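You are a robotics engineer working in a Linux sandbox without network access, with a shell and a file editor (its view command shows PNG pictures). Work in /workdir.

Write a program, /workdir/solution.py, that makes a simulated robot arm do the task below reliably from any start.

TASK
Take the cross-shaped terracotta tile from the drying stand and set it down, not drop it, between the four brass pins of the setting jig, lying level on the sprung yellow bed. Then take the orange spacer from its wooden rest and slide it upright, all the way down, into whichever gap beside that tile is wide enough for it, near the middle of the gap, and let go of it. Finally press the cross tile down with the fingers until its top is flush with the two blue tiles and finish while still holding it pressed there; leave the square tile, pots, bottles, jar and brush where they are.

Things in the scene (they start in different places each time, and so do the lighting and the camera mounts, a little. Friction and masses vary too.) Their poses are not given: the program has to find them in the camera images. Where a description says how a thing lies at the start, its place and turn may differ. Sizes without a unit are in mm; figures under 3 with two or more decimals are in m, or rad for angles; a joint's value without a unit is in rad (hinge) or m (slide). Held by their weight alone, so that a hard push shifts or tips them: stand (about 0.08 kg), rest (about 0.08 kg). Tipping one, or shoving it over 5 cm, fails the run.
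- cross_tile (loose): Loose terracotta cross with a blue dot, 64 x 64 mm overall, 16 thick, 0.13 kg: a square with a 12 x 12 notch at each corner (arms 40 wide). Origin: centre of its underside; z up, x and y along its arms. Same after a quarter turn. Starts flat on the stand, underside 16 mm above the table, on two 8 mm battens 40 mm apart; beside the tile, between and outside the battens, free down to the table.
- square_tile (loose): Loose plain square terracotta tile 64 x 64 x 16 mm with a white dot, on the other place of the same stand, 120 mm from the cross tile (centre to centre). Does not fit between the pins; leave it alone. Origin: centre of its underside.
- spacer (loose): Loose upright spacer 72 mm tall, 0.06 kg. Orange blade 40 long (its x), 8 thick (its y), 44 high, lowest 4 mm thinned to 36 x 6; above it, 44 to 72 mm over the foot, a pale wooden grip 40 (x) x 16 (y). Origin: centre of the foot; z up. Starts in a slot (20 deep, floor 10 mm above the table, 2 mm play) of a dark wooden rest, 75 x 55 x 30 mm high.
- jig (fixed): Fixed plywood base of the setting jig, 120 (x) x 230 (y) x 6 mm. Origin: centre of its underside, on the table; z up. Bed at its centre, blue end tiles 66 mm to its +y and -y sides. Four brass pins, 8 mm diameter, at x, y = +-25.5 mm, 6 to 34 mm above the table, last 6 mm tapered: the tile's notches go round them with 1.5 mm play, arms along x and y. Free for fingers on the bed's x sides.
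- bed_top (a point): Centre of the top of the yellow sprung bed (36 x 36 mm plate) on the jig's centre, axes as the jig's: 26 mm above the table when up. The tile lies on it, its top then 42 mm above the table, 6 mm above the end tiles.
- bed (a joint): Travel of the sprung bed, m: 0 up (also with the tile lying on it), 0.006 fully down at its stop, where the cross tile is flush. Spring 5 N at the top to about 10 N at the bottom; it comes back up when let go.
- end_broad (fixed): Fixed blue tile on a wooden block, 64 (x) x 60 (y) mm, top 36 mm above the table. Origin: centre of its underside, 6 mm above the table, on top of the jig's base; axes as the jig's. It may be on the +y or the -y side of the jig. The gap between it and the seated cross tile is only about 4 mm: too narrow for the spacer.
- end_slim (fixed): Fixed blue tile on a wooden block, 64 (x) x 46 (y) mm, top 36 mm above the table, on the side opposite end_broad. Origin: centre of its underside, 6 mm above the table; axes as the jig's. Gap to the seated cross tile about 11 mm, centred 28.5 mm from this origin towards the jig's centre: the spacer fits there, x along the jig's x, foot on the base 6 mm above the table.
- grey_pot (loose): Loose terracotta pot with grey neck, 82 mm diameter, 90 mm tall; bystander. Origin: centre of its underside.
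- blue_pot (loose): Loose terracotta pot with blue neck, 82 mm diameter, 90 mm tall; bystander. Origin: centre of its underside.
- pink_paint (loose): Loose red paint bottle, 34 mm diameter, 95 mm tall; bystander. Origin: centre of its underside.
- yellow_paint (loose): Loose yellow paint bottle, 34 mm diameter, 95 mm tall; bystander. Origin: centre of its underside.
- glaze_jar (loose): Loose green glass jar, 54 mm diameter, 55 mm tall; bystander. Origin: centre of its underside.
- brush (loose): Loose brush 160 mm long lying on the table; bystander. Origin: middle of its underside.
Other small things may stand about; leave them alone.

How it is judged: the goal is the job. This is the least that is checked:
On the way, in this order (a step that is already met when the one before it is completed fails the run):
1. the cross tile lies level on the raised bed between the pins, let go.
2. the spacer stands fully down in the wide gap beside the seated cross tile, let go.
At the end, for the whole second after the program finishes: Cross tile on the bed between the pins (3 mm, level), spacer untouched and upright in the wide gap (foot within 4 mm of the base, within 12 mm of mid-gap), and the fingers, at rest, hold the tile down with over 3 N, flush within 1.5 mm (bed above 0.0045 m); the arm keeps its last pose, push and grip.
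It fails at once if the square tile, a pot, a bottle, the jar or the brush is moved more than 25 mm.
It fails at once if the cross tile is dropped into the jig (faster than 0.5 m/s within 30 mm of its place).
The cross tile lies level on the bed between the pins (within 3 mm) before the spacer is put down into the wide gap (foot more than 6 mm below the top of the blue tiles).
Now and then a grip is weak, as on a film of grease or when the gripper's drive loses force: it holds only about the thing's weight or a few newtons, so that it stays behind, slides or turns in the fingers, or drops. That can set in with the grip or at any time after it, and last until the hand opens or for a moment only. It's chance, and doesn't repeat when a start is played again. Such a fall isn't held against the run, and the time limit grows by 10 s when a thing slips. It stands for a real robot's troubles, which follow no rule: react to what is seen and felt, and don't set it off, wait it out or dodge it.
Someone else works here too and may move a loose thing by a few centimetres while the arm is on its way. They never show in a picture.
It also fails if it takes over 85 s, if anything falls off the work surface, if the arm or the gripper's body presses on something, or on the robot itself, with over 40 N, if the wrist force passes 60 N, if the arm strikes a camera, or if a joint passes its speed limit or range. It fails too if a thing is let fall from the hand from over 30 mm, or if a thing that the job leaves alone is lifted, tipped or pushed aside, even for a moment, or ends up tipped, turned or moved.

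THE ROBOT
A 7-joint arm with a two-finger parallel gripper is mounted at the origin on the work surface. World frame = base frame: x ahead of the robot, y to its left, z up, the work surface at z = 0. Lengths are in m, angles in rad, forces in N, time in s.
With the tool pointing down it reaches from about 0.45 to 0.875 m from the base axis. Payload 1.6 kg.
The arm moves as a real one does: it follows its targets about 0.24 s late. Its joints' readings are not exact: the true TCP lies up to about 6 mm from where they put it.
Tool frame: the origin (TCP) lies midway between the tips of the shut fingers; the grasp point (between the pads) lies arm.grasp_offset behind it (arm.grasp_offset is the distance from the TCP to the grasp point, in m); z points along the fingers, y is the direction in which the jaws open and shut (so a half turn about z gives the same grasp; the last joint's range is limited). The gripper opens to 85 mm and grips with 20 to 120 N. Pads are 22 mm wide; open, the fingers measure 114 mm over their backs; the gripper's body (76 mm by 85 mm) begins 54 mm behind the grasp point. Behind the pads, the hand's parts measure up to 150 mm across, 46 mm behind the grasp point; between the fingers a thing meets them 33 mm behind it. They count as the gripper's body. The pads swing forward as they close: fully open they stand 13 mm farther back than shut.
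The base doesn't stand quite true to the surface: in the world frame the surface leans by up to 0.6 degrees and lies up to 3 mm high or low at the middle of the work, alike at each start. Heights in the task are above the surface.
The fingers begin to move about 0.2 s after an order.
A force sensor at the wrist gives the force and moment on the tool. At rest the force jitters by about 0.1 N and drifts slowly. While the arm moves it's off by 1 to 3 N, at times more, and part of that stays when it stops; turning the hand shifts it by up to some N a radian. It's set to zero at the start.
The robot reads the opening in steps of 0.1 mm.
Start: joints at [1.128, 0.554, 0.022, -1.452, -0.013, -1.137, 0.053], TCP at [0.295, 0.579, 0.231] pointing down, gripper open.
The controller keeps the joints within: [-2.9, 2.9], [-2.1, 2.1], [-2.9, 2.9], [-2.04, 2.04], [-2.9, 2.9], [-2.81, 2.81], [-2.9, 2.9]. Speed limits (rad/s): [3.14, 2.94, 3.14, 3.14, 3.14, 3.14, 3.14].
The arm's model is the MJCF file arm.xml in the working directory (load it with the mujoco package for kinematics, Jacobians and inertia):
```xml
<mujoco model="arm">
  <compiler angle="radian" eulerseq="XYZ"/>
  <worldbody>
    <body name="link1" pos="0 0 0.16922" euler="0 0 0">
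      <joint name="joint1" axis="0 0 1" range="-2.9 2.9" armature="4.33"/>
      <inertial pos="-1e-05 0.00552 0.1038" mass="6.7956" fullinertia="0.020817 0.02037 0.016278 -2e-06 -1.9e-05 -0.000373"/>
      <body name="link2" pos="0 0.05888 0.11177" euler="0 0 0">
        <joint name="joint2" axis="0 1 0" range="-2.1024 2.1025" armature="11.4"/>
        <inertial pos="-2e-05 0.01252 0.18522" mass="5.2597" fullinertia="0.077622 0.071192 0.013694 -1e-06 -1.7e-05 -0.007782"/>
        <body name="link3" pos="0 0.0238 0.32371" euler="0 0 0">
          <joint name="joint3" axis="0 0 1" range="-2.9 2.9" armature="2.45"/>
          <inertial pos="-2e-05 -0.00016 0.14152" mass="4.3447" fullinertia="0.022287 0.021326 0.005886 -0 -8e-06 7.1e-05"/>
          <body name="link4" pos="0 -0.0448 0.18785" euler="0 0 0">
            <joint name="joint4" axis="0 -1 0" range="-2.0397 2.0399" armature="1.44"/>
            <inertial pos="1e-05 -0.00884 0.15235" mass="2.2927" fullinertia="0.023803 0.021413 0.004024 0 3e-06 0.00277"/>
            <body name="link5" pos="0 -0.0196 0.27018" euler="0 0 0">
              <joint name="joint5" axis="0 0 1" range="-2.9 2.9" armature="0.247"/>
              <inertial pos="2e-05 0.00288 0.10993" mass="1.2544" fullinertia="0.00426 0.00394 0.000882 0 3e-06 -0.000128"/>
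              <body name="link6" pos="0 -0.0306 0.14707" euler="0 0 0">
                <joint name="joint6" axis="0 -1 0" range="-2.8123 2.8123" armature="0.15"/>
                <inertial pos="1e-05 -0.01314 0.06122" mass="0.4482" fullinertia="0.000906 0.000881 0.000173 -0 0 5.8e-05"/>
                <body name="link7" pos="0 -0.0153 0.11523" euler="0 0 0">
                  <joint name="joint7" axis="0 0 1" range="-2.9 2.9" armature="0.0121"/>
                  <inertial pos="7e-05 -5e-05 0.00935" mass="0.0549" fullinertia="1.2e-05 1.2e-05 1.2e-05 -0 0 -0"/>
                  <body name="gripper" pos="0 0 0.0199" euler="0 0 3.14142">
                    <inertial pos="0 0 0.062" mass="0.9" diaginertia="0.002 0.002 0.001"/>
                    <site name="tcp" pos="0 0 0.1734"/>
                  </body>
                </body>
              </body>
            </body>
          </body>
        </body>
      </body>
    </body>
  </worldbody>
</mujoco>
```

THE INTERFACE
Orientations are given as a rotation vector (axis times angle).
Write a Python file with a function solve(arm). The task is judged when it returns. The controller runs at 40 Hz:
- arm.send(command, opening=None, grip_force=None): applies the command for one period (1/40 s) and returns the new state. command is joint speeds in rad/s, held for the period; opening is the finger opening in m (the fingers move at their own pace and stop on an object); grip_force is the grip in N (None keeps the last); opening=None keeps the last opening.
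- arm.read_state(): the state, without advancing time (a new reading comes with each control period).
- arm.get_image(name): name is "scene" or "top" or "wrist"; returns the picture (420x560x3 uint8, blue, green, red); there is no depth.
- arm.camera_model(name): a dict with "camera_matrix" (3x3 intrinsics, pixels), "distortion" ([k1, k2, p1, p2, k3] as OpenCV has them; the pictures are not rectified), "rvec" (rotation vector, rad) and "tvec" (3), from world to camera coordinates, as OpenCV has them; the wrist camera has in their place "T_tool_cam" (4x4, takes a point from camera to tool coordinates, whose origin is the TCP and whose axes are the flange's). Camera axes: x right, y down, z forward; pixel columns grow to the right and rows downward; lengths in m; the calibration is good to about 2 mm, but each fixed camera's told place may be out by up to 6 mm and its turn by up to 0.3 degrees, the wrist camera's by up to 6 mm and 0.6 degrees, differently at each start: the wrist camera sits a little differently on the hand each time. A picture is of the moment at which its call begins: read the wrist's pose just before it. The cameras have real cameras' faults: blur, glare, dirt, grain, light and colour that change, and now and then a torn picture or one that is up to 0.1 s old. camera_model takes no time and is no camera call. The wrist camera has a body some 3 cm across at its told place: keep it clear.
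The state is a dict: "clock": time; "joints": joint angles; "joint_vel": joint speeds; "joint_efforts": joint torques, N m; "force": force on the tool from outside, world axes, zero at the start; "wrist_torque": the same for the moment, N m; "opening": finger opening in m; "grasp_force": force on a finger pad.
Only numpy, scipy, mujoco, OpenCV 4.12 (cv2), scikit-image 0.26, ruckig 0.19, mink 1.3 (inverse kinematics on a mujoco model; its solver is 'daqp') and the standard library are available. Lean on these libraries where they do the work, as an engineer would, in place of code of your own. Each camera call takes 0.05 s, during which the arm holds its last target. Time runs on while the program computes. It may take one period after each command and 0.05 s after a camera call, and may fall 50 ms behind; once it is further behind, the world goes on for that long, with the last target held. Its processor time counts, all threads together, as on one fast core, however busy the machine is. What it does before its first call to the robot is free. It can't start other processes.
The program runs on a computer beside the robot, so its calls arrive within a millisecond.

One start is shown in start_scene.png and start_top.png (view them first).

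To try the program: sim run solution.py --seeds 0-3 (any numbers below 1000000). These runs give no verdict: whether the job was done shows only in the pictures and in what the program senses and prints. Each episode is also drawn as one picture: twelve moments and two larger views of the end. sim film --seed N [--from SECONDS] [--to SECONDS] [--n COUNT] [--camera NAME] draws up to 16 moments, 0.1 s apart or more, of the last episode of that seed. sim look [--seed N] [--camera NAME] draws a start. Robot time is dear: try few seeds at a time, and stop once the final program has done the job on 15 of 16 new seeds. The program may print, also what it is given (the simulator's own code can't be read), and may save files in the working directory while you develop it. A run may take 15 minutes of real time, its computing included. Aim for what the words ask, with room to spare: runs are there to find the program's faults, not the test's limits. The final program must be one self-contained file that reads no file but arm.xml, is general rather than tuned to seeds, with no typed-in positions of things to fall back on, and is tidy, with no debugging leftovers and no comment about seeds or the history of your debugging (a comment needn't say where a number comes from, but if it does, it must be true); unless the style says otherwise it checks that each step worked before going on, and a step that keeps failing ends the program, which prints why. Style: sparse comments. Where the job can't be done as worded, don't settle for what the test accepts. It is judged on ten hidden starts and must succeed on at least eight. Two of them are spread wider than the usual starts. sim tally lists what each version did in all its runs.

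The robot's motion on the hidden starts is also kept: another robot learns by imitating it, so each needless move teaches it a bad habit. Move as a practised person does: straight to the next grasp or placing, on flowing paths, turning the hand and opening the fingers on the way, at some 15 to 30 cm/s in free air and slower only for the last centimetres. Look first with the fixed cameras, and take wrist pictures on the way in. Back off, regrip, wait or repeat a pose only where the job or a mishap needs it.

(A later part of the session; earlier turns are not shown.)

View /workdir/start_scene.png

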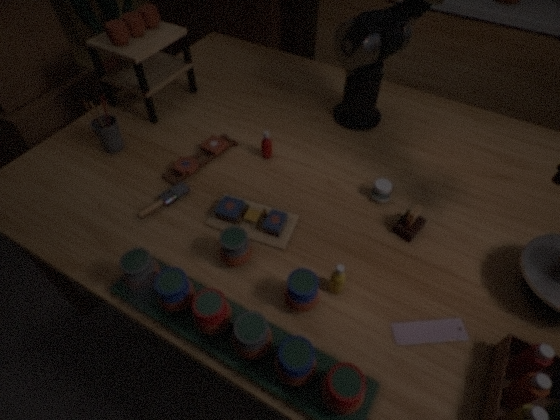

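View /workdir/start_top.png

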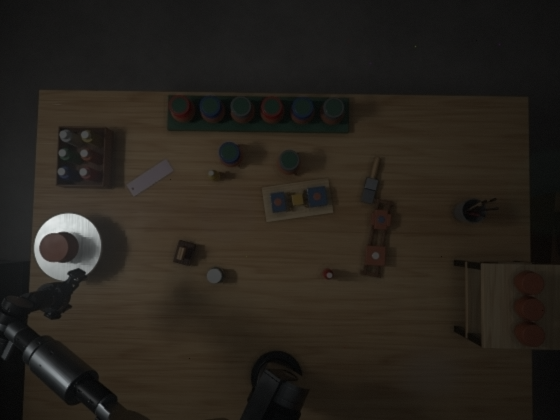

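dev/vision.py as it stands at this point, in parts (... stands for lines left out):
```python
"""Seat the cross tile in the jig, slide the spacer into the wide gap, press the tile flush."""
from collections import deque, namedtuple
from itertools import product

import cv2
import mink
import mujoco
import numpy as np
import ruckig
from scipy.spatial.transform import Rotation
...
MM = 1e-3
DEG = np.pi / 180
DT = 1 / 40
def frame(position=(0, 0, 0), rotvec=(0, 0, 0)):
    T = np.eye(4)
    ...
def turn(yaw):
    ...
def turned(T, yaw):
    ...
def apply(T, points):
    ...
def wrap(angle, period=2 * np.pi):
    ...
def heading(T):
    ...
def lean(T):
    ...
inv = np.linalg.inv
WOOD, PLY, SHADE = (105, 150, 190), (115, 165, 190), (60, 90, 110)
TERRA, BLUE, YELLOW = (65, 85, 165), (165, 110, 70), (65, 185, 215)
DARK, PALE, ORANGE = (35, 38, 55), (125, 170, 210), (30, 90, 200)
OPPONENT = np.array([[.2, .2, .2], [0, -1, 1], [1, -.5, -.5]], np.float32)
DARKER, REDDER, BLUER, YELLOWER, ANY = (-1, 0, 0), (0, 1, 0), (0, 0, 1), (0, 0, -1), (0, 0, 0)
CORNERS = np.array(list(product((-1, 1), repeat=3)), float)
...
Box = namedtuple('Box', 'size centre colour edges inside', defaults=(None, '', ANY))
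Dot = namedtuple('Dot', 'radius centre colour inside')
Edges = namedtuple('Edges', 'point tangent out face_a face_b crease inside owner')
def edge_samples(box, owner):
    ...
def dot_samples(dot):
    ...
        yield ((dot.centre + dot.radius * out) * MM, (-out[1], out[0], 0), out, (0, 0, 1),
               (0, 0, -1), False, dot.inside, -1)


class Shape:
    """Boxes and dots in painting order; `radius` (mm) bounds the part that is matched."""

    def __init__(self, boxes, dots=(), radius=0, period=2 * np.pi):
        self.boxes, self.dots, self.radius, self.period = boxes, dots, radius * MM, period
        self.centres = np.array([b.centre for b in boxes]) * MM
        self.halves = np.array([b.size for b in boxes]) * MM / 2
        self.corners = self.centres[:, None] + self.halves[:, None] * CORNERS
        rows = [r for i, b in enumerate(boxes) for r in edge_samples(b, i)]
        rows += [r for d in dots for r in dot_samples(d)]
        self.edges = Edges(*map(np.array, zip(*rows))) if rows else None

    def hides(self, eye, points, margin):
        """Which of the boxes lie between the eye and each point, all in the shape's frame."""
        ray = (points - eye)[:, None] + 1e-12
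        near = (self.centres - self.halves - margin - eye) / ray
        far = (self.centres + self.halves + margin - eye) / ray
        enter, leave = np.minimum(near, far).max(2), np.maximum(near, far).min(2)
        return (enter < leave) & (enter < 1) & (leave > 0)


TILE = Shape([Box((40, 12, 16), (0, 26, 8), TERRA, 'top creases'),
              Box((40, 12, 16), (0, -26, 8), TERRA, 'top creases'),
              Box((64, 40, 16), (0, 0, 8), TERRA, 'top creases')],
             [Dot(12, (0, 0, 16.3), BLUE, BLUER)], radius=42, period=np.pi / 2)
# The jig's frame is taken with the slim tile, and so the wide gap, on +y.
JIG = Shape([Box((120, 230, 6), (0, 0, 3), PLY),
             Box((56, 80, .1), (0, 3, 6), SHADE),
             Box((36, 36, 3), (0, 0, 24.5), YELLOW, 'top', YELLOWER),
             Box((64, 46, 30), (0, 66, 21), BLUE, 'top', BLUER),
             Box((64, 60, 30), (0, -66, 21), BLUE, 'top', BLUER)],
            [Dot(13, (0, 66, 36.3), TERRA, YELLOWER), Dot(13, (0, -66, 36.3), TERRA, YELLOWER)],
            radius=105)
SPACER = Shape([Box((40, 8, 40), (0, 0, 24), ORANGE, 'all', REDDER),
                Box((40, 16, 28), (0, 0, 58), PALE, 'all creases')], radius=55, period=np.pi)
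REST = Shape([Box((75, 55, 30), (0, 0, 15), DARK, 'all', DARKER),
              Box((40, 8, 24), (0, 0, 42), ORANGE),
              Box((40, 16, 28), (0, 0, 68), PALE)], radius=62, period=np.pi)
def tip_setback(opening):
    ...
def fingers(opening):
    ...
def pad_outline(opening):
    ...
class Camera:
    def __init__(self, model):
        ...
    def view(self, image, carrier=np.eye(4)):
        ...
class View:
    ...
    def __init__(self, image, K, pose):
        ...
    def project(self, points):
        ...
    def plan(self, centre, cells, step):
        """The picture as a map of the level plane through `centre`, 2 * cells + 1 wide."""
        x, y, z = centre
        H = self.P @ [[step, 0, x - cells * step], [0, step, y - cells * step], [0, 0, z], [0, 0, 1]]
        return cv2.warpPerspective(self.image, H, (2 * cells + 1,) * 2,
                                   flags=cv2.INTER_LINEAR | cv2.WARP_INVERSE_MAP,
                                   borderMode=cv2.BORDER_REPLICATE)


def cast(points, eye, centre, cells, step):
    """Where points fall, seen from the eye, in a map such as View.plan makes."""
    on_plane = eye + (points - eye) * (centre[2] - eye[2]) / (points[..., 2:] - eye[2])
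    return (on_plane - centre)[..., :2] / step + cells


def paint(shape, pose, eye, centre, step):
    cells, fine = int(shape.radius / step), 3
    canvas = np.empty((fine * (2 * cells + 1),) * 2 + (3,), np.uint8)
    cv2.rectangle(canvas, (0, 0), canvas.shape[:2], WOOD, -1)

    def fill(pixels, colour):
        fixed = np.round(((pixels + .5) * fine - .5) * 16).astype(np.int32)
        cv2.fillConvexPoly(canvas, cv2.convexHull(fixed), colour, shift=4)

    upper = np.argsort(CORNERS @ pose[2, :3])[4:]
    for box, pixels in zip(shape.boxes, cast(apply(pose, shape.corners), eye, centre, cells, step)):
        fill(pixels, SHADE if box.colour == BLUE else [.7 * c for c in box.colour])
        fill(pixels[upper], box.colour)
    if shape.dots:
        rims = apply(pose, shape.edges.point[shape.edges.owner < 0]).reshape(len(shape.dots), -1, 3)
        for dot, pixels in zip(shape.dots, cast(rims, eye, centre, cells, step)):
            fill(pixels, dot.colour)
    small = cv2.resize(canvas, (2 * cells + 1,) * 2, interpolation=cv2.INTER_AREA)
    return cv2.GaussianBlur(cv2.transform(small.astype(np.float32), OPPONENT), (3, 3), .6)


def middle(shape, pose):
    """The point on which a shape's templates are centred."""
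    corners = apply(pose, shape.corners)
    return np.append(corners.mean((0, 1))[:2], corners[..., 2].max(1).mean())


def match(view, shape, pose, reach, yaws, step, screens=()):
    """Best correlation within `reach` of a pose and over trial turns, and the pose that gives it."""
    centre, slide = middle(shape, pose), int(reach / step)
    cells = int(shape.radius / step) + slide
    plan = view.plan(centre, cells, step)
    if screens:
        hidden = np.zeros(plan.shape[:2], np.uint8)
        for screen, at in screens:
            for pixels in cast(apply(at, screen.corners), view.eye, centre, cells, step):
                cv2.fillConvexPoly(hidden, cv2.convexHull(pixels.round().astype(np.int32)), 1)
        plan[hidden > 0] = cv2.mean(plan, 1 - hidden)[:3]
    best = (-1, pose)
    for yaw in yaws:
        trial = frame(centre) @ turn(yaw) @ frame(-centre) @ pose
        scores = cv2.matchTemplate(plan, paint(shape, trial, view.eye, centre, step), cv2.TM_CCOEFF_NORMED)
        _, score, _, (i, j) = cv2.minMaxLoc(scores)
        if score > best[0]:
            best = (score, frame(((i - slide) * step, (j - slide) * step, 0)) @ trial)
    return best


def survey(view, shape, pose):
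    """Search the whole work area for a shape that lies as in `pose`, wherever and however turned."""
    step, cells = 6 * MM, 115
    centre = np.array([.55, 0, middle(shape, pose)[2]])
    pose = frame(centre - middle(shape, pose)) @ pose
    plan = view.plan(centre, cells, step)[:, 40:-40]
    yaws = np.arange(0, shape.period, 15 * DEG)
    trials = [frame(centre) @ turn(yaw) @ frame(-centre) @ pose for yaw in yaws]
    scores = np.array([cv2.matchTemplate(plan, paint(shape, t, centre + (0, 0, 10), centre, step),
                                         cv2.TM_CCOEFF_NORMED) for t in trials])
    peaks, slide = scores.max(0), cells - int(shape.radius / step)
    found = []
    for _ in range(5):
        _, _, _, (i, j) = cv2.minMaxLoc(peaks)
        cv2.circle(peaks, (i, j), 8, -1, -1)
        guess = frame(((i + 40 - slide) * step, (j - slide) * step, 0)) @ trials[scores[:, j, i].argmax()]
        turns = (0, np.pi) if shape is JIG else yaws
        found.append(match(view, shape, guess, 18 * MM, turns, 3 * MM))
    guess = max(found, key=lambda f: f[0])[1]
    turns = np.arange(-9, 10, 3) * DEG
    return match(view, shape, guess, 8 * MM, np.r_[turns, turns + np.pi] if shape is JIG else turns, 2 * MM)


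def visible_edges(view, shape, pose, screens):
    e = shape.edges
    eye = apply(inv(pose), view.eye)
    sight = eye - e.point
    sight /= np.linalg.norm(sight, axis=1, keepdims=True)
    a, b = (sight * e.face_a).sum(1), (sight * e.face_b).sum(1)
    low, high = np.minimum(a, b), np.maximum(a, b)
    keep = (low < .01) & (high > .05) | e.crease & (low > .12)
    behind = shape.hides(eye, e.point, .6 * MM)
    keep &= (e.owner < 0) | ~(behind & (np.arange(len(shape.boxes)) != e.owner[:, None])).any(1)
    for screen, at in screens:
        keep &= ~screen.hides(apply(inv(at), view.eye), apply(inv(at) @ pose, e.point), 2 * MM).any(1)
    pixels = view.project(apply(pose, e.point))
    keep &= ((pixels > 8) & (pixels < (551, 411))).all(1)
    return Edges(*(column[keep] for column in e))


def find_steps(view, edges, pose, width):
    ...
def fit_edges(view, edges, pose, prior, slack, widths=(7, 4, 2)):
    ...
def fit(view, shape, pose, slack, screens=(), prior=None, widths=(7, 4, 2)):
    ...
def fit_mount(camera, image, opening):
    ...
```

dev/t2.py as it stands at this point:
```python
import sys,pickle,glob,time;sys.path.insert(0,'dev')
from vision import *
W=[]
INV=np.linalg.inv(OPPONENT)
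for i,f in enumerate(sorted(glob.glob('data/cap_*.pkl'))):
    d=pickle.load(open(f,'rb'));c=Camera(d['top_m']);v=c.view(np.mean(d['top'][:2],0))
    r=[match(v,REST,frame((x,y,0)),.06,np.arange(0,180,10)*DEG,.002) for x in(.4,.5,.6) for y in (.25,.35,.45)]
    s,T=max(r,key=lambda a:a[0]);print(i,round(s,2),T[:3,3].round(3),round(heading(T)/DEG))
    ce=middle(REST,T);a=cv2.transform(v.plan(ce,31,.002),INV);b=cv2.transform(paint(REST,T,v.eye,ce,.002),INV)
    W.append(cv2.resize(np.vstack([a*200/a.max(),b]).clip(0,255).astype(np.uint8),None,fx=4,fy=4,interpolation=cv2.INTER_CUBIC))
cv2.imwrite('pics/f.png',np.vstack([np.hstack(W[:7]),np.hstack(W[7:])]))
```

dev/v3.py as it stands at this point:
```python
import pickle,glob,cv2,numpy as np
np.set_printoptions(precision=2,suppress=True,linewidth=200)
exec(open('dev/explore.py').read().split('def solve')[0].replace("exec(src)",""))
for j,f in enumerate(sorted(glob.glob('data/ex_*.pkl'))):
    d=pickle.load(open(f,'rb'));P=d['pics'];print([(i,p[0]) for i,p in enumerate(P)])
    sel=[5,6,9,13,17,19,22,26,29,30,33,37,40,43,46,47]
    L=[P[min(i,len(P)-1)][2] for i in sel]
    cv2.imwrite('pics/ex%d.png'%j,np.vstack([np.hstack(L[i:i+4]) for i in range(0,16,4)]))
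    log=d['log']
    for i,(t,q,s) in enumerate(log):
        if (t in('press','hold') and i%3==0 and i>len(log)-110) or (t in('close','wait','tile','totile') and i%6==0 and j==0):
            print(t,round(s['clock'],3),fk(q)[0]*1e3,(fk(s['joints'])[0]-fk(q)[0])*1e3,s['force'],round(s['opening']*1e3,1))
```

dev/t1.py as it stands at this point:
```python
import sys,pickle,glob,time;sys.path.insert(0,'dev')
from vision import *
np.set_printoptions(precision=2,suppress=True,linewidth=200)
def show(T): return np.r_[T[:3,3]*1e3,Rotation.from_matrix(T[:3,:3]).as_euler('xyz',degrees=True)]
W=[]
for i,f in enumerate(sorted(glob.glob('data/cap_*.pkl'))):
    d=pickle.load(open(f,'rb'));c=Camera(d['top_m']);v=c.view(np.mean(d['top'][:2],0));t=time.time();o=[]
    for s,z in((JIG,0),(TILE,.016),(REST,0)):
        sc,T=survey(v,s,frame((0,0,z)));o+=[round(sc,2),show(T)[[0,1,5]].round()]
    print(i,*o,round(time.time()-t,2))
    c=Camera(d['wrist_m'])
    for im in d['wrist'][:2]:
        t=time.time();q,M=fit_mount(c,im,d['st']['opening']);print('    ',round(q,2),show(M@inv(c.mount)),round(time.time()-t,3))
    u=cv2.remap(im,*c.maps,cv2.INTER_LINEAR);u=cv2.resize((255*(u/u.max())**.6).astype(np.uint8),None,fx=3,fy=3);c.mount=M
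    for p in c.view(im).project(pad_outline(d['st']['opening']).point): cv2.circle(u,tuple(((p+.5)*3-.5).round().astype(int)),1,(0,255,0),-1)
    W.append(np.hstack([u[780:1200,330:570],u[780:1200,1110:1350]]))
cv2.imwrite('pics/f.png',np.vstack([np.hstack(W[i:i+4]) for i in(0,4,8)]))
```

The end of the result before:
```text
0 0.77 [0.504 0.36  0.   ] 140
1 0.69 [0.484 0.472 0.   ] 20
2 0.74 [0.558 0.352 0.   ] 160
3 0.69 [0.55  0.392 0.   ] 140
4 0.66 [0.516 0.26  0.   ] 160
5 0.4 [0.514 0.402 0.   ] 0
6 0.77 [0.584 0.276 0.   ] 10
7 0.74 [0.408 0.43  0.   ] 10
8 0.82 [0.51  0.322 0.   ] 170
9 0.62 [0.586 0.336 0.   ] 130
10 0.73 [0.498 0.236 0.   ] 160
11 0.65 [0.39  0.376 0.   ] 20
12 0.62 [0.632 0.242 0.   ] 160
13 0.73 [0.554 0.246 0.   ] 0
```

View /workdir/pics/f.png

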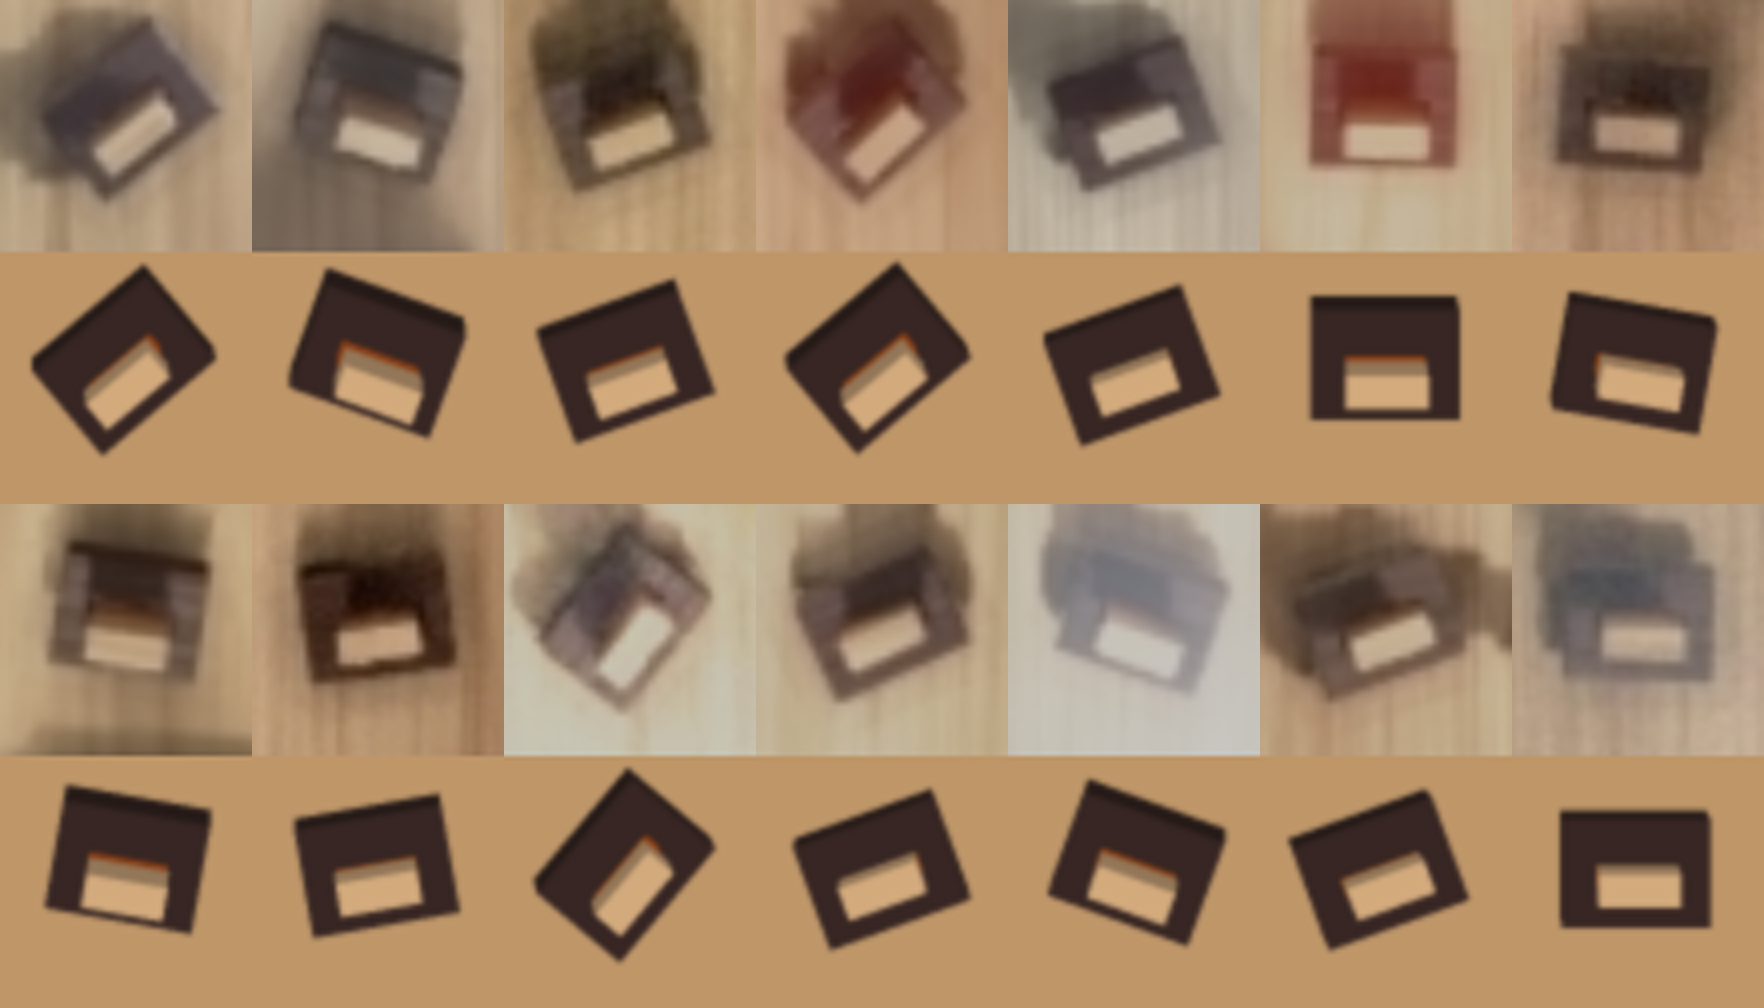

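```bash
cd /workdir; python - <<'E'
s=open('dev/vision.py').read()
s=s.replace("""radius=0, period=2 * np.pi):
""","""radius=0, period=2 * np.pi, emphasis=(1, 1, 1)):
        self.emphasis = np.diag(emphasis).astype(np.float32)
""")
s=s.replace("""def paint(shape""","""SIG=[.008,1]
def detail(plan, shape, step):
    \"\"\"A map with its shading mostly taken out and its channels weighted to suit a shape.\"\"\"
    size = 2 * round(SIG[0] / step) + 1
    return cv2.transform(plan - SIG[1] * cv2.blur(cv2.blur(plan, (size, size)), (size, size)), shape.emphasis)


def paint(shape""")
s=s.replace("return cv2.GaussianBlur(cv2.transform(small.astype(np.float32), OPPONENT), (3, 3), .6)","return detail(cv2.GaussianBlur(cv2.transform(small.astype(np.float32), OPPONENT), (3, 3), .6), shape, step)")
s=s.replace("    best = (-1, pose)\n","    plan, best = detail(plan, shape, step), (-1, pose)\n")
s=s.replace("plan = view.plan(centre, cells, step)[:, 40:-40]","plan = detail(view.plan(centre, cells, step)[:, 40:-40], shape, step)")
open('dev/vision.py','w').write(s)
E
cat > dev/t3.py <<'E'
import sys,pickle,glob,time;sys.path.insert(0,'dev')
from vision import *
import vision
from multiprocessing import Pool
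TR=[(.504,.36),(.484,.472),(.558,.352),(.55,.392),(.516,.26),(.514,.402),(.584,.276),(.408,.43),(.51,.322),(.586,.336),(.498,.236),(.39,.376),(.632,.242),(.554,.246)]
TT=[(.619,-.222),(.337,-.264),(.541,-.375),(.587,-.291),(.374,-.386),(.497,-.176),(.388,-.256),(.43,-.33),(.379,-.186),(.508,-.363),(.538,-.303),(.325,-.294),(.424,-.348),(.403,-.22)]
V=[]
for f in sorted(glob.glob('data/cap_*.pkl')):
    d=pickle.load(open(f,'rb'));V.append(Camera(d['top_m']).view(np.mean(d['top'][:2],0)))
def run(a):
    name,sig,k,em=a;vision.SIG[:]=sig,k;shape={'r':REST,'t':TILE}[name];shape.emphasis=np.diag(em).astype(np.float32);out=[];out2=[];rk=[]
    pose=frame((0,0,.016*(name=='t')))
    for view,tr in zip(V,TR if name=='r' else TT):
        step, cells = 5 * MM, 138
        centre = np.array([.55, 0, middle(shape, pose)[2]]);p = frame(centre - middle(shape, pose)) @ pose
        plan = detail(view.plan(centre, cells, step)[:, 48:-48],shape,step)
        yaws = np.arange(0, shape.period, 15 * DEG)
        trials = [frame(centre) @ turn(yaw) @ frame(-centre) @ p for yaw in yaws]
        scores = np.array([cv2.matchTemplate(plan, paint(shape, t, centre + (0, 0, 10), centre, step),cv2.TM_CCOEFF_NORMED) for t in trials])
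        peaks, slide = scores.max(0), cells - int(shape.radius / step);T=[0];F=[0];r=99
        for n in range(20):
            _, _, _, (i, j) = cv2.minMaxLoc(peaks);cv2.circle(peaks, (i, j), 8, -1, -1)
            g = frame(((i + 48 - slide) * step, (j - slide) * step, 0)) @ trials[scores[:, j, i].argmax()]
            s,g=match(view, shape, g, 21 * MM, yaws, 3 * MM)
            ok=np.hypot(*(g[:2,3]-tr))<.012;(T if ok else F).append(s)
            if ok:r=min(r,n)
        out.append(max(T));out2.append(max(T)-max(F));rk.append(r)
    return a,'true min %.2f margin min %.2f mean %.2f'%(min(out),min(out2),np.mean(out2)),rk
A=[('r',s,k,e) for s in(.008,.015) for k in(.8,1) for e in((1,0,0),(1,.3,.3))]+[('t',s,k,e) for s,k in((.01,0),(.015,.8),(.015,1)) for e in((1,1,1),(.5,1,1))]
for r in Pool(4).map(run,A):print(*r)
E
python dev/t3.py
```

```text
('r', 0.008, 0.8, (1, 0, 0)) true min 0.56 margin min 0.01 mean 0.20 [0, 0, 0, 7, 0, 1, 0, 4, 0, 6, 0, 7, 0, 0]
('r', 0.008, 0.8, (1, 0.3, 0.3)) true min 0.56 margin min 0.09 mean 0.24 [0, 0, 0, 4, 0, 0, 0, 2, 0, 3, 0, 4, 0, 0]
('r', 0.008, 1, (1, 0, 0)) true min 0.55 margin min 0.03 mean 0.21 [0, 0, 0, 2, 0, 0, 0, 1, 0, 2, 0, 3, 0, 0]
('r', 0.008, 1, (1, 0.3, 0.3)) true min 0.55 margin min 0.08 mean 0.23 [0, 0, 0, 2, 0, 0, 0, 1, 0, 2, 0, 2, 0, 0]
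('r', 0.015, 0.8, (1, 0, 0)) true min 0.57 margin min -0.05 mean 0.16 [0, 1, 0, 12, 0, 1, 0, 5, 0, 5, 0, 8, 1, 0]
('r', 0.015, 0.8, (1, 0.3, 0.3)) true min 0.57 margin min 0.05 mean 0.21 [0, 1, 0, 9, 0, 1, 0, 5, 0, 3, 0, 5, 0, 0]
('r', 0.015, 1, (1, 0, 0)) true min 0.56 margin min -0.06 mean 0.16 [0, 0, 0, 4, 0, 1, 0, 2, 0, 2, 0, 2, 0, 0]
('r', 0.015, 1, (1, 0.3, 0.3)) true min 0.55 margin min 0.03 mean 0.21 [0, 0, 0, 4, 0, 0, 0, 1, 0, 2, 0, 2, 0, 0]
('t', 0.01, 0, (1, 1, 1)) true min 0.60 margin min 0.14 mean 0.23 [0, 0, 0, 0, 0, 0, 0, 0, 0, 0, 0, 0, 0, 0]
('t', 0.01, 0, (0.5, 1, 1)) true min 0.75 margin min 0.13 mean 0.17 [0, 0, 0, 0, 0, 0, 0, 0, 0, 0, 0, 0, 0, 0]
('t', 0.015, 0.8, (1, 1, 1)) true min 0.72 margin min 0.12 mean 0.19 [0, 0, 0, 0, 0, 0, 0, 0, 0, 0, 0, 0, 0, 0]
('t', 0.015, 0.8, (0.5, 1, 1)) true min 0.84 margin min 0.08 mean 0.12 [0, 0, 0, 0, 0, 0, 0, 0, 0, 0, 0, 0, 0, 0]
('t', 0.015, 1, (1, 1, 1)) true min 0.73 margin min 0.11 mean 0.17 [0, 0, 0, 0, 0, 0, 0, 0, 0, 0, 0, 0, 0, 0]
('t', 0.015, 1, (0.5, 1, 1)) true min 0.85 margin min 0.07 mean 0.11 [0, 0, 0, 0, 0, 0, 0, 0, 0, 0, 0, 0, 0, 0]
```

```bash
cd /workdir; python - <<'E'
s=open('dev/vision.py').read()
s=s.replace("SIG=[.008,1]\n","").replace("round(SIG[0] / step)","round(10 * MM / step)").replace("SIG[1] *",".85 *")
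s=s.replace("radius=62, period=np.pi)","radius=62, period=np.pi, emphasis=(1, .35, .35))")
a=s.index("def match(");b=s.index("def visible_edges")
s=s[:a]+'''def correlate(view, shape, pose, reach, yaws, step, screens=()):
    """Correlation maps over shifts within `reach` (x, y) of a pose, one for each trial turn."""
    centre, slide = middle(shape, pose), (np.broadcast_to(reach, 2) / step).astype(int)
    cells = int(shape.radius / step) + slide
    plan = view.plan(centre, cells, step)
    if screens:
        hidden = np.zeros(plan.shape[:2], np.uint8)
        for screen, at in screens:
            for pixels in cast(apply(at, screen.corners), view.eye, centre, cells, step):
                cv2.fillConvexPoly(hidden, cv2.convexHull(pixels.round().astype(np.int32)), 1)
        plan[hidden > 0] = cv2.mean(plan, 1 - hidden)[:3]
    plan = detail(plan, shape, step)
    trials = [frame(centre) @ turn(yaw) @ frame(-centre) @ pose for yaw in yaws]
    scores = np.array([cv2.matchTemplate(plan, paint(shape, t, view.eye, centre, step), cv2.TM_CCOEFF_NORMED)
                       for t in trials])
    peaks = scores.max(0)
    while True:
        _, score, _, (i, j) = cv2.minMaxLoc(peaks)
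        yield score, frame(np.append(((i, j) - slide) * step, 0)) @ trials[scores[:, j, i].argmax()]
        cv2.circle(peaks, (i, j), int(40 * MM / step), -1, -1)


def match(*args):
    return next(correlate(*args))


def survey(view, shape, pose, ruled_out=()):
    """Search the work area for a shape that lies as in `pose`, wherever and however turned."""
    yaws, step = np.arange(0, shape.period, 15 * DEG), max(5 * MM, shape.radius / 14)
    candidates = []
    for y in (-.4, 0, .4):
        band = frame(np.append((.52, y) - middle(shape, pose)[:2], 0)) @ pose
        candidates += islice(correlate(view, shape, band, (.3, .21), yaws, step), 4)
    candidates = [(score, T) for score, T in candidates if .3 < np.hypot(*T[:2, 3]) < .88
                  and all(np.hypot(*(T - other)[:2, 3]) > .03 for other in ruled_out)]
    turns = np.arange(-10, 11, 5) * DEG
    if shape.period > np.pi:
        turns = np.append(turns, turns + np.pi)
    candidates.sort(key=lambda c: -c[0])
    return max((match(view, shape, T, 13 * MM, turns, 2.5 * MM) for _, T in candidates[:4]),
               key=lambda c: c[0], default=(0, pose))


'''+s[b:]
s=s.replace("from itertools import product","from itertools import islice, product")
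s=s.replace("""[[step, 0, x - cells * step], [0, step, y - cells * step]""","""[[step, 0, x - cells[0] * step], [0, step, y - cells[1] * step]""").replace("H, (2 * cells + 1,) * 2,\n","H, tuple(map(int, 2 * cells + 1)),\n")
s=s.replace("def correlate(view, shape, pose, reach, yaws, step, screens=()):\n    \"\"\"Correlation maps over shifts within `reach` (x, y) of a pose, one for each trial turn.","def correlate(view, shape, pose, reach, yaws, step, screens=()):\n    \"\"\"Yield (score, pose) matches, best first, over trial turns and shifts within `reach` of a pose.")
open('dev/vision.py','w').write(s)
E
python dev/t1.py | grep -v '^  '
cat > dev/t4.py <<'E'
import sys,pickle,glob,time;sys.path.insert(0,'dev')
from vision import *
np.set_printoptions(precision=2,suppress=True,linewidth=200)
def show(T): return np.r_[T[:3,3]*1e3,Rotation.from_matrix(T[:3,:3]).as_euler('xyz',degrees=True)]
mm=mujoco.MjModel.from_xml_path('arm.xml');dd=mujoco.MjData(mm)
def fk(q):
    dd.qpos[:]=q;mujoco.mj_kinematics(mm,dd);T=np.eye(4);T[:3,3]=dd.site_xpos[0];T[:3,:3]=dd.site_xmat[0].reshape(3,3);return T
W=[]
def overlay(c,im,v,items,box=(100,380,60,500),z=2):
    u=cv2.remap(im,*c.maps,cv2.INTER_LINEAR);u=cv2.resize((255*(u/u.max())**.8).astype(np.uint8),None,fx=z,fy=z,interpolation=cv2.INTER_CUBIC)
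    for sh,T,scr in items:
        for p in v.project(apply(T,visible_edges(v,sh,T,scr).point)): cv2.circle(u,tuple(((p+.5)*z-.5).round().astype(int)),1,(0,255,0),-1)
    return u[box[0]*z:box[1]*z,box[2]*z:box[3]*z]
for f in sorted(glob.glob('data/ex_*.pkl')):
    d=pickle.load(open(f,'rb'));P=d['pics'];c=Camera(d['m']);c.mount=fit_mount(c,P[0][2],P[0][1]['opening'])[1]
    for name,sh,z,idx,yaws in(('tile',TILE,.016,range(4,14),np.arange(0,90,7.5)),('rest',REST,0,range(18,27),np.arange(-45,46,7.5)),('jig',JIG,0,list(range(29,39))+[46],[-4,0,4])):
        x,y,a=d['P'][name];g=frame((x,y,z),(0,0,a))
        for i in idx:
            _,st,im=P[i];tool=fk(st['joints']);t=time.time();v=c.view(im,tool);scr=[(fingers(st['opening']),tool)]
            s,T=match(v,sh,g,.04,np.array(yaws)*DEG,.002,scr);t1=time.time()
            q,T=fit(v,sh,T,np.array([.01,.01,.005,.5*DEG,.5*DEG,.1]),scr)
            print(name,i,round(tool[2,3]*1e3),'v',round(np.linalg.norm((fk(st['joints']+st['joint_vel']*.01)-tool)[:3,3])*1e5),'s %.2f q %.2f'%(s,q),show(T),'%.0f %.0f ms'%((t1-t)*1e3,(time.time()-t1)*1e3))
            items=[(sh,T,scr)]
            if name=='rest':
                q,S=fit(v,SPACER,T@frame((0,0,.01)),np.array([.001,.001,.0005,3*DEG,2*DEG,3*DEG]),scr+[(Shape(REST.boxes[:1]),T)]);print('        spacer %.2f'%q,show(inv(T)@S));items+=[(SPACER,S,scr+[(Shape(REST.boxes[:1]),T)])]
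            if i in(13,26,37): W.append(overlay(c,im,v,items))
cv2.imwrite('pics/f.png',np.hstack([np.vstack(W[:3]),np.vstack(W[3:])]))
E
python dev/t4.py
```

View /workdir/pics/f.png

```text
0 0.74 [438.  69.  15.] 0.74 [ 617. -223.   30.] 0.69 [507. 360. 140.] 0.61
1 0.75 [522.  12. -15.] 0.74 [ 335. -262.   25.] 0.7 [485. 472.  20.] 0.6
2 0.74 [620.  47. -10.] 0.75 [ 540. -375.   65.] 0.67 [557. 355. 160.] 0.64
3 0.75 [517. -28.  -5.] 0.74 [ 587. -290.   35.] 0.58 [550. 395. 140.] 0.64
4 0.76 [592.  -8.  -5.] 0.7 [ 375. -385.   50.] 0.79 [517. 260. 160.] 0.62
5 0.76 [522.  87.   0.] 0.72 [ 498. -175.   15.] 0.72 [513. 402.   0.] 0.64
6 0.78 [ 612.   88. -175.] 0.7 [ 390. -257.   65.] 0.75 [582. 275.   5.] 0.62
7 0.78 [575.   7. -10.] 0.73 [ 430. -330.   65.] 0.72 [408. 432.  10.] 0.41
8 0.79 [ 430.   -9. -170.] 0.77 [ 378. -185.    5.] 0.82 [510. 322. -10.] 0.51
9 0.74 [470. -69. 180.] 0.71 [ 507. -362.   30.] 0.7 [587. 337. 130.] 0.54
10 0.79 [505. -33. -10.] 0.75 [ 537. -302.   60.] 0.75 [497. 237. 155.] 0.42
11 0.78 [545.   8. 165.] 0.68 [ 325. -295.   45.] 0.58 [392. 377.  20.] 0.43
12 0.78 [447. 162. -10.] 0.71 [ 422. -348.   35.] 0.57 [632. 245. 160.] 0.43
13 0.75 [455.  67.  -5.] 0.76 [ 402. -220.   65.] 0.62 [555. 248.   5.] 0.4
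tile 4 170 v 382 s 0.68 q 0.53 [ 334.47 -267.25   11.62    0.     -0.15   45.24] 37 7 ms
tile 5 157 v 186 s 0.78 q 0.98 [ 335.39 -265.37   14.3     0.16   -0.12  101.91] 38 5 ms
tile 6 151 v 27 s 0.77 q 0.84 [ 332.93 -267.11    9.35    0.08   -0.08  101.79] 36 7 ms
tile 7 150 v 4 s 0.78 q 0.98 [ 334.01 -266.34   10.29    0.1    -0.07  102.33] 35 5 ms
tile 8 146 v 38 s 0.78 q 0.98 [ 334.17 -266.23   10.79    0.11   -0.07  102.22] 37 7 ms
tile 9 130 v 87 s 0.78 q 0.98 [ 334.1  -266.38   10.62    0.16   -0.08  102.22] 38 8 ms
tile 10 105 v 106 s 0.78 q 0.98 [ 334.22 -266.44   11.22    0.27   -0.13  102.21] 43 8 ms
tile 11 80 v 84 s 0.78 q 0.95 [ 334.42 -266.37   12.08    0.35   -0.14  102.2 ] 42 8 ms
tile 12 65 v 32 s 0.77 q 0.92 [ 334.7  -266.4    12.68    0.29   -0.03  102.61] 40 7 ms
tile 13 60 v 1 s 0.78 q 0.93 [ 334.8  -266.35   12.91    0.3    -0.03  102.6 ] 42 7 ms
rest 18 186 v 305 s 0.55 q 0.91 [475.84 473.9    3.37   0.01  -0.01  19.4 ] 53 6 ms
        spacer 0.58 [ 0.21 -0.13  9.92  0.86 -0.13 -0.07]
rest 19 190 v 48 s 0.64 q 0.98 [476.25 474.43   3.48  -0.11  -0.05  19.83] 53 7 ms
        spacer 0.83 [-0.05 -0.44  9.88  0.37  0.02 -0.76]
rest 20 190 v 6 s 0.65 q 0.98 [476.15 474.79   3.29  -0.1   -0.05  19.74] 54 8 ms
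        spacer 0.84 [ 0.01 -0.49  9.84  0.37  0.   -0.52]
rest 21 186 v 42 s 0.65 q 0.94 [476.19 474.55   3.17  -0.02  -0.08  19.85] 53 7 ms
        spacer 0.84 [ 0.05 -0.63  9.87  0.27  0.02 -1.  ]
rest 22 168 v 96 s 0.63 q 0.95 [476.24 474.38   3.21  -0.07  -0.05  19.86] 55 9 ms
        spacer 0.90 [ 0.07 -0.55  9.82  0.31  0.01 -0.17]
rest 23 140 v 117 s 0.59 q 0.98 [476.34 474.09   3.2   -0.18  -0.02  19.81] 43 7 ms
        spacer 0.87 [-0.13 -0.16  9.85  0.75  0.03 -0.31]
rest 24 112 v 91 s 0.54 q 0.99 [476.33 473.87   2.89  -0.11  -0.1   19.81] 50 6 ms
        spacer 0.91 [-0.   -0.31  9.74  0.48  0.06  0.1 ]
rest 25 95 v 38 s 0.46 q 0.98 [476.37 473.73   2.94  -0.11  -0.12  19.78] 44 5 ms
        spacer 0.84 [-0.02 -0.26  9.71  0.55  0.11 -0.08]
rest 26 90 v 2 s 0.41 q 0.57 [474.2  476.09   2.64  -0.01   0.    24.74] 47 6 ms
        spacer 0.36 [ 0.21 -0.26  9.96  1.75  0.87  1.12]
jig 29 153 v 327 s 0.78 q 0.85 [518.51  14.92  -4.04   0.08  -0.33 -12.98] 22 7 ms
jig 30 151 v 61 s 0.80 q 0.79 [518.88  15.64  -1.98   0.02  -0.16 -12.87] 24 6 ms
jig 31 150 v 9 s 0.79 q 0.80 [518.69  15.33  -2.04  -0.04  -0.07 -12.84] 27 9 ms
jig 32 147 v 45 s 0.80 q 0.82 [518.8   15.6   -1.88   0.03  -0.11 -12.9 ] 25 8 ms
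jig 33 128 v 97 s 0.80 q 0.78 [518.86  15.54  -1.76  -0.01  -0.19 -12.82] 24 8 ms
jig 34 100 v 116 s 0.77 q 0.77 [518.6   15.19  -1.96   0.24  -0.12 -12.98] 26 8 ms
jig 35 72 v 91 s 0.69 q 0.77 [518.57  15.16  -1.41   0.42  -0.15 -12.98] 25 7 ms
jig 36 55 v 36 s 0.63 q 0.71 [518.36  15.11  -1.25   0.1    0.11 -12.84] 23 6 ms
jig 37 50 v 2 s 0.59 q 0.74 [518.33  14.93  -1.63   0.48  -0.04 -13.05] 23 7 ms
jig 38 50 v 1 s 0.60 q 0.77 [518.26  15.03  -1.53   0.39   0.04 -12.94] 27 8 ms
jig 46 50 v 1 s 0.58 q 0.78 [518.32  15.09  -1.11   0.19   0.29 -12.95] 26 6 ms
tile 4 169 v 415 s 0.20 q 0.73 [ 636.99 -222.19   16.49   -0.02    0.     32.2 ] 37 4 ms
tile 5 155 v 215 s 0.82 q 0.79 [ 626.68 -232.28   11.9    -0.05   -0.09   28.71] 39 6 ms
tile 6 151 v 31 s 0.82 q 0.88 [ 627.07 -231.07   14.88    0.     -0.11   29.92] 38 6 ms
tile 7 150 v 5 s 0.82 q 0.90 [ 627.03 -231.09   14.83    0.02   -0.15   29.79] 39 8 ms
tile 8 147 v 39 s 0.82 q 0.86 [ 626.71 -231.25   14.08    0.02   -0.21   29.71] 37 7 ms
tile 9 130 v 87 s 0.83 q 0.88 [ 626.96 -231.15   14.67   -0.     -0.19   29.72] 34 6 ms
tile 10 105 v 105 s 0.83 q 0.88 [ 626.86 -231.19   14.25    0.02   -0.16   29.76] 40 7 ms
tile 11 80 v 82 s 0.83 q 0.90 [ 626.87 -231.23   14.25    0.03   -0.17   29.85] 39 7 ms
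tile 12 65 v 33 s 0.83 q 0.87 [ 626.84 -231.26   14.13    0.06   -0.19   29.8 ] 39 7 ms
tile 13 60 v 2 s 0.83 q 0.90 [ 626.8  -231.27   14.04    0.06   -0.21   29.83] 37 7 ms
rest 18 187 v 190 s 0.60 q 0.92 [510.07 356.24  -2.21  -0.16   0.05 141.87] 44 3 ms
        spacer 0.84 [-0.24  0.79 10.    0.3  -0.13  0.54]
rest 19 190 v 26 s 0.57 q 0.86 [509.61 358.48  -6.24  -0.07  -0.11 142.45] 30 3 ms
        spacer 0.90 [-0.48  1.22 10.03  0.33 -1.02  0.06]
rest 20 190 v 2 s 0.57 q 0.80 [509.87 358.08  -5.35  -0.08  -0.11 142.34] 31 4 ms
        spacer 0.89 [-0.5   1.24 10.04  0.4  -0.9   0.19]
rest 21 187 v 46 s 0.56 q 0.83 [509.84 357.97  -5.    -0.07  -0.13 142.43] 32 3 ms
        spacer 0.92 [-0.45  1.21 10.02  0.4  -0.88  0.16]
rest 22 168 v 97 s 0.55 q 0.81 [509.81 358.09  -5.32  -0.04  -0.13 142.38] 31 4 ms
        spacer 0.90 [-0.51  1.23 10.05  0.35 -0.96  0.2 ]
rest 23 140 v 116 s 0.53 q 0.81 [509.68 358.08  -5.07   0.04  -0.16 142.43] 31 4 ms
        spacer 0.84 [-0.5   0.95 10.07  0.03 -0.95  0.39]
rest 24 112 v 91 s 0.49 q 0.84 [509.38 358.54  -5.46   0.06  -0.18 142.5 ] 33 3 ms
        spacer 0.85 [-0.32  1.14 10.11  0.15 -1.09  0.53]
rest 25 95 v 36 s 0.46 q 0.84 [509.16 358.72  -5.34   0.12  -0.18 142.5 ] 29 4 ms
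        spacer 0.83 [-0.39  1.43 10.14  0.32 -1.23  0.51]
rest 26 91 v 1 s 0.45 q 0.82 [506.79 360.24  -4.    -0.14  -0.06 142.39] 37 4 ms
        spacer 0.55 [-0.22  1.43  9.96  0.69 -1.06 -0.46]
jig 29 153 v 207 s 0.79 q 0.86 [443.97  63.29  -1.93   0.15  -0.5   13.95] 16 5 ms
jig 30 151 v 41 s 0.80 q 0.81 [443.92  63.34  -0.84   0.09  -0.3   13.88] 18 5 ms
jig 31 150 v 9 s 0.79 q 0.81 [443.9   63.31  -0.68   0.15  -0.28  13.91] 18 4 ms
jig 32 146 v 45 s 0.79 q 0.82 [443.91  63.31  -0.74   0.12  -0.3   13.91] 15 4 ms
jig 33 128 v 96 s 0.80 q 0.81 [443.85  63.27  -0.86   0.13  -0.32  13.92] 16 4 ms
jig 34 100 v 118 s 0.80 q 0.81 [443.71  63.15  -0.95   0.11  -0.28  13.9 ] 16 5 ms
jig 35 72 v 93 s 0.73 q 0.70 [443.42  63.03  -0.93   0.3   -0.06  13.84] 17 5 ms
jig 36 55 v 35 s 0.67 q 0.79 [443.67  63.14  -2.68   0.44  -0.28  13.77] 17 4 ms
jig 37 50 v 2 s 0.66 q 0.79 [443.4   62.98  -0.92   0.43  -0.05  13.75] 17 5 ms
jig 38 50 v 1 s 0.66 q 0.78 [443.39  62.99  -0.92   0.42  -0.05  13.76] 17 5 ms
jig 46 50 v 1 s 0.65 q 0.89 [443.35  62.98  -0.85   0.49   0.05  13.75] 17 4 ms
```

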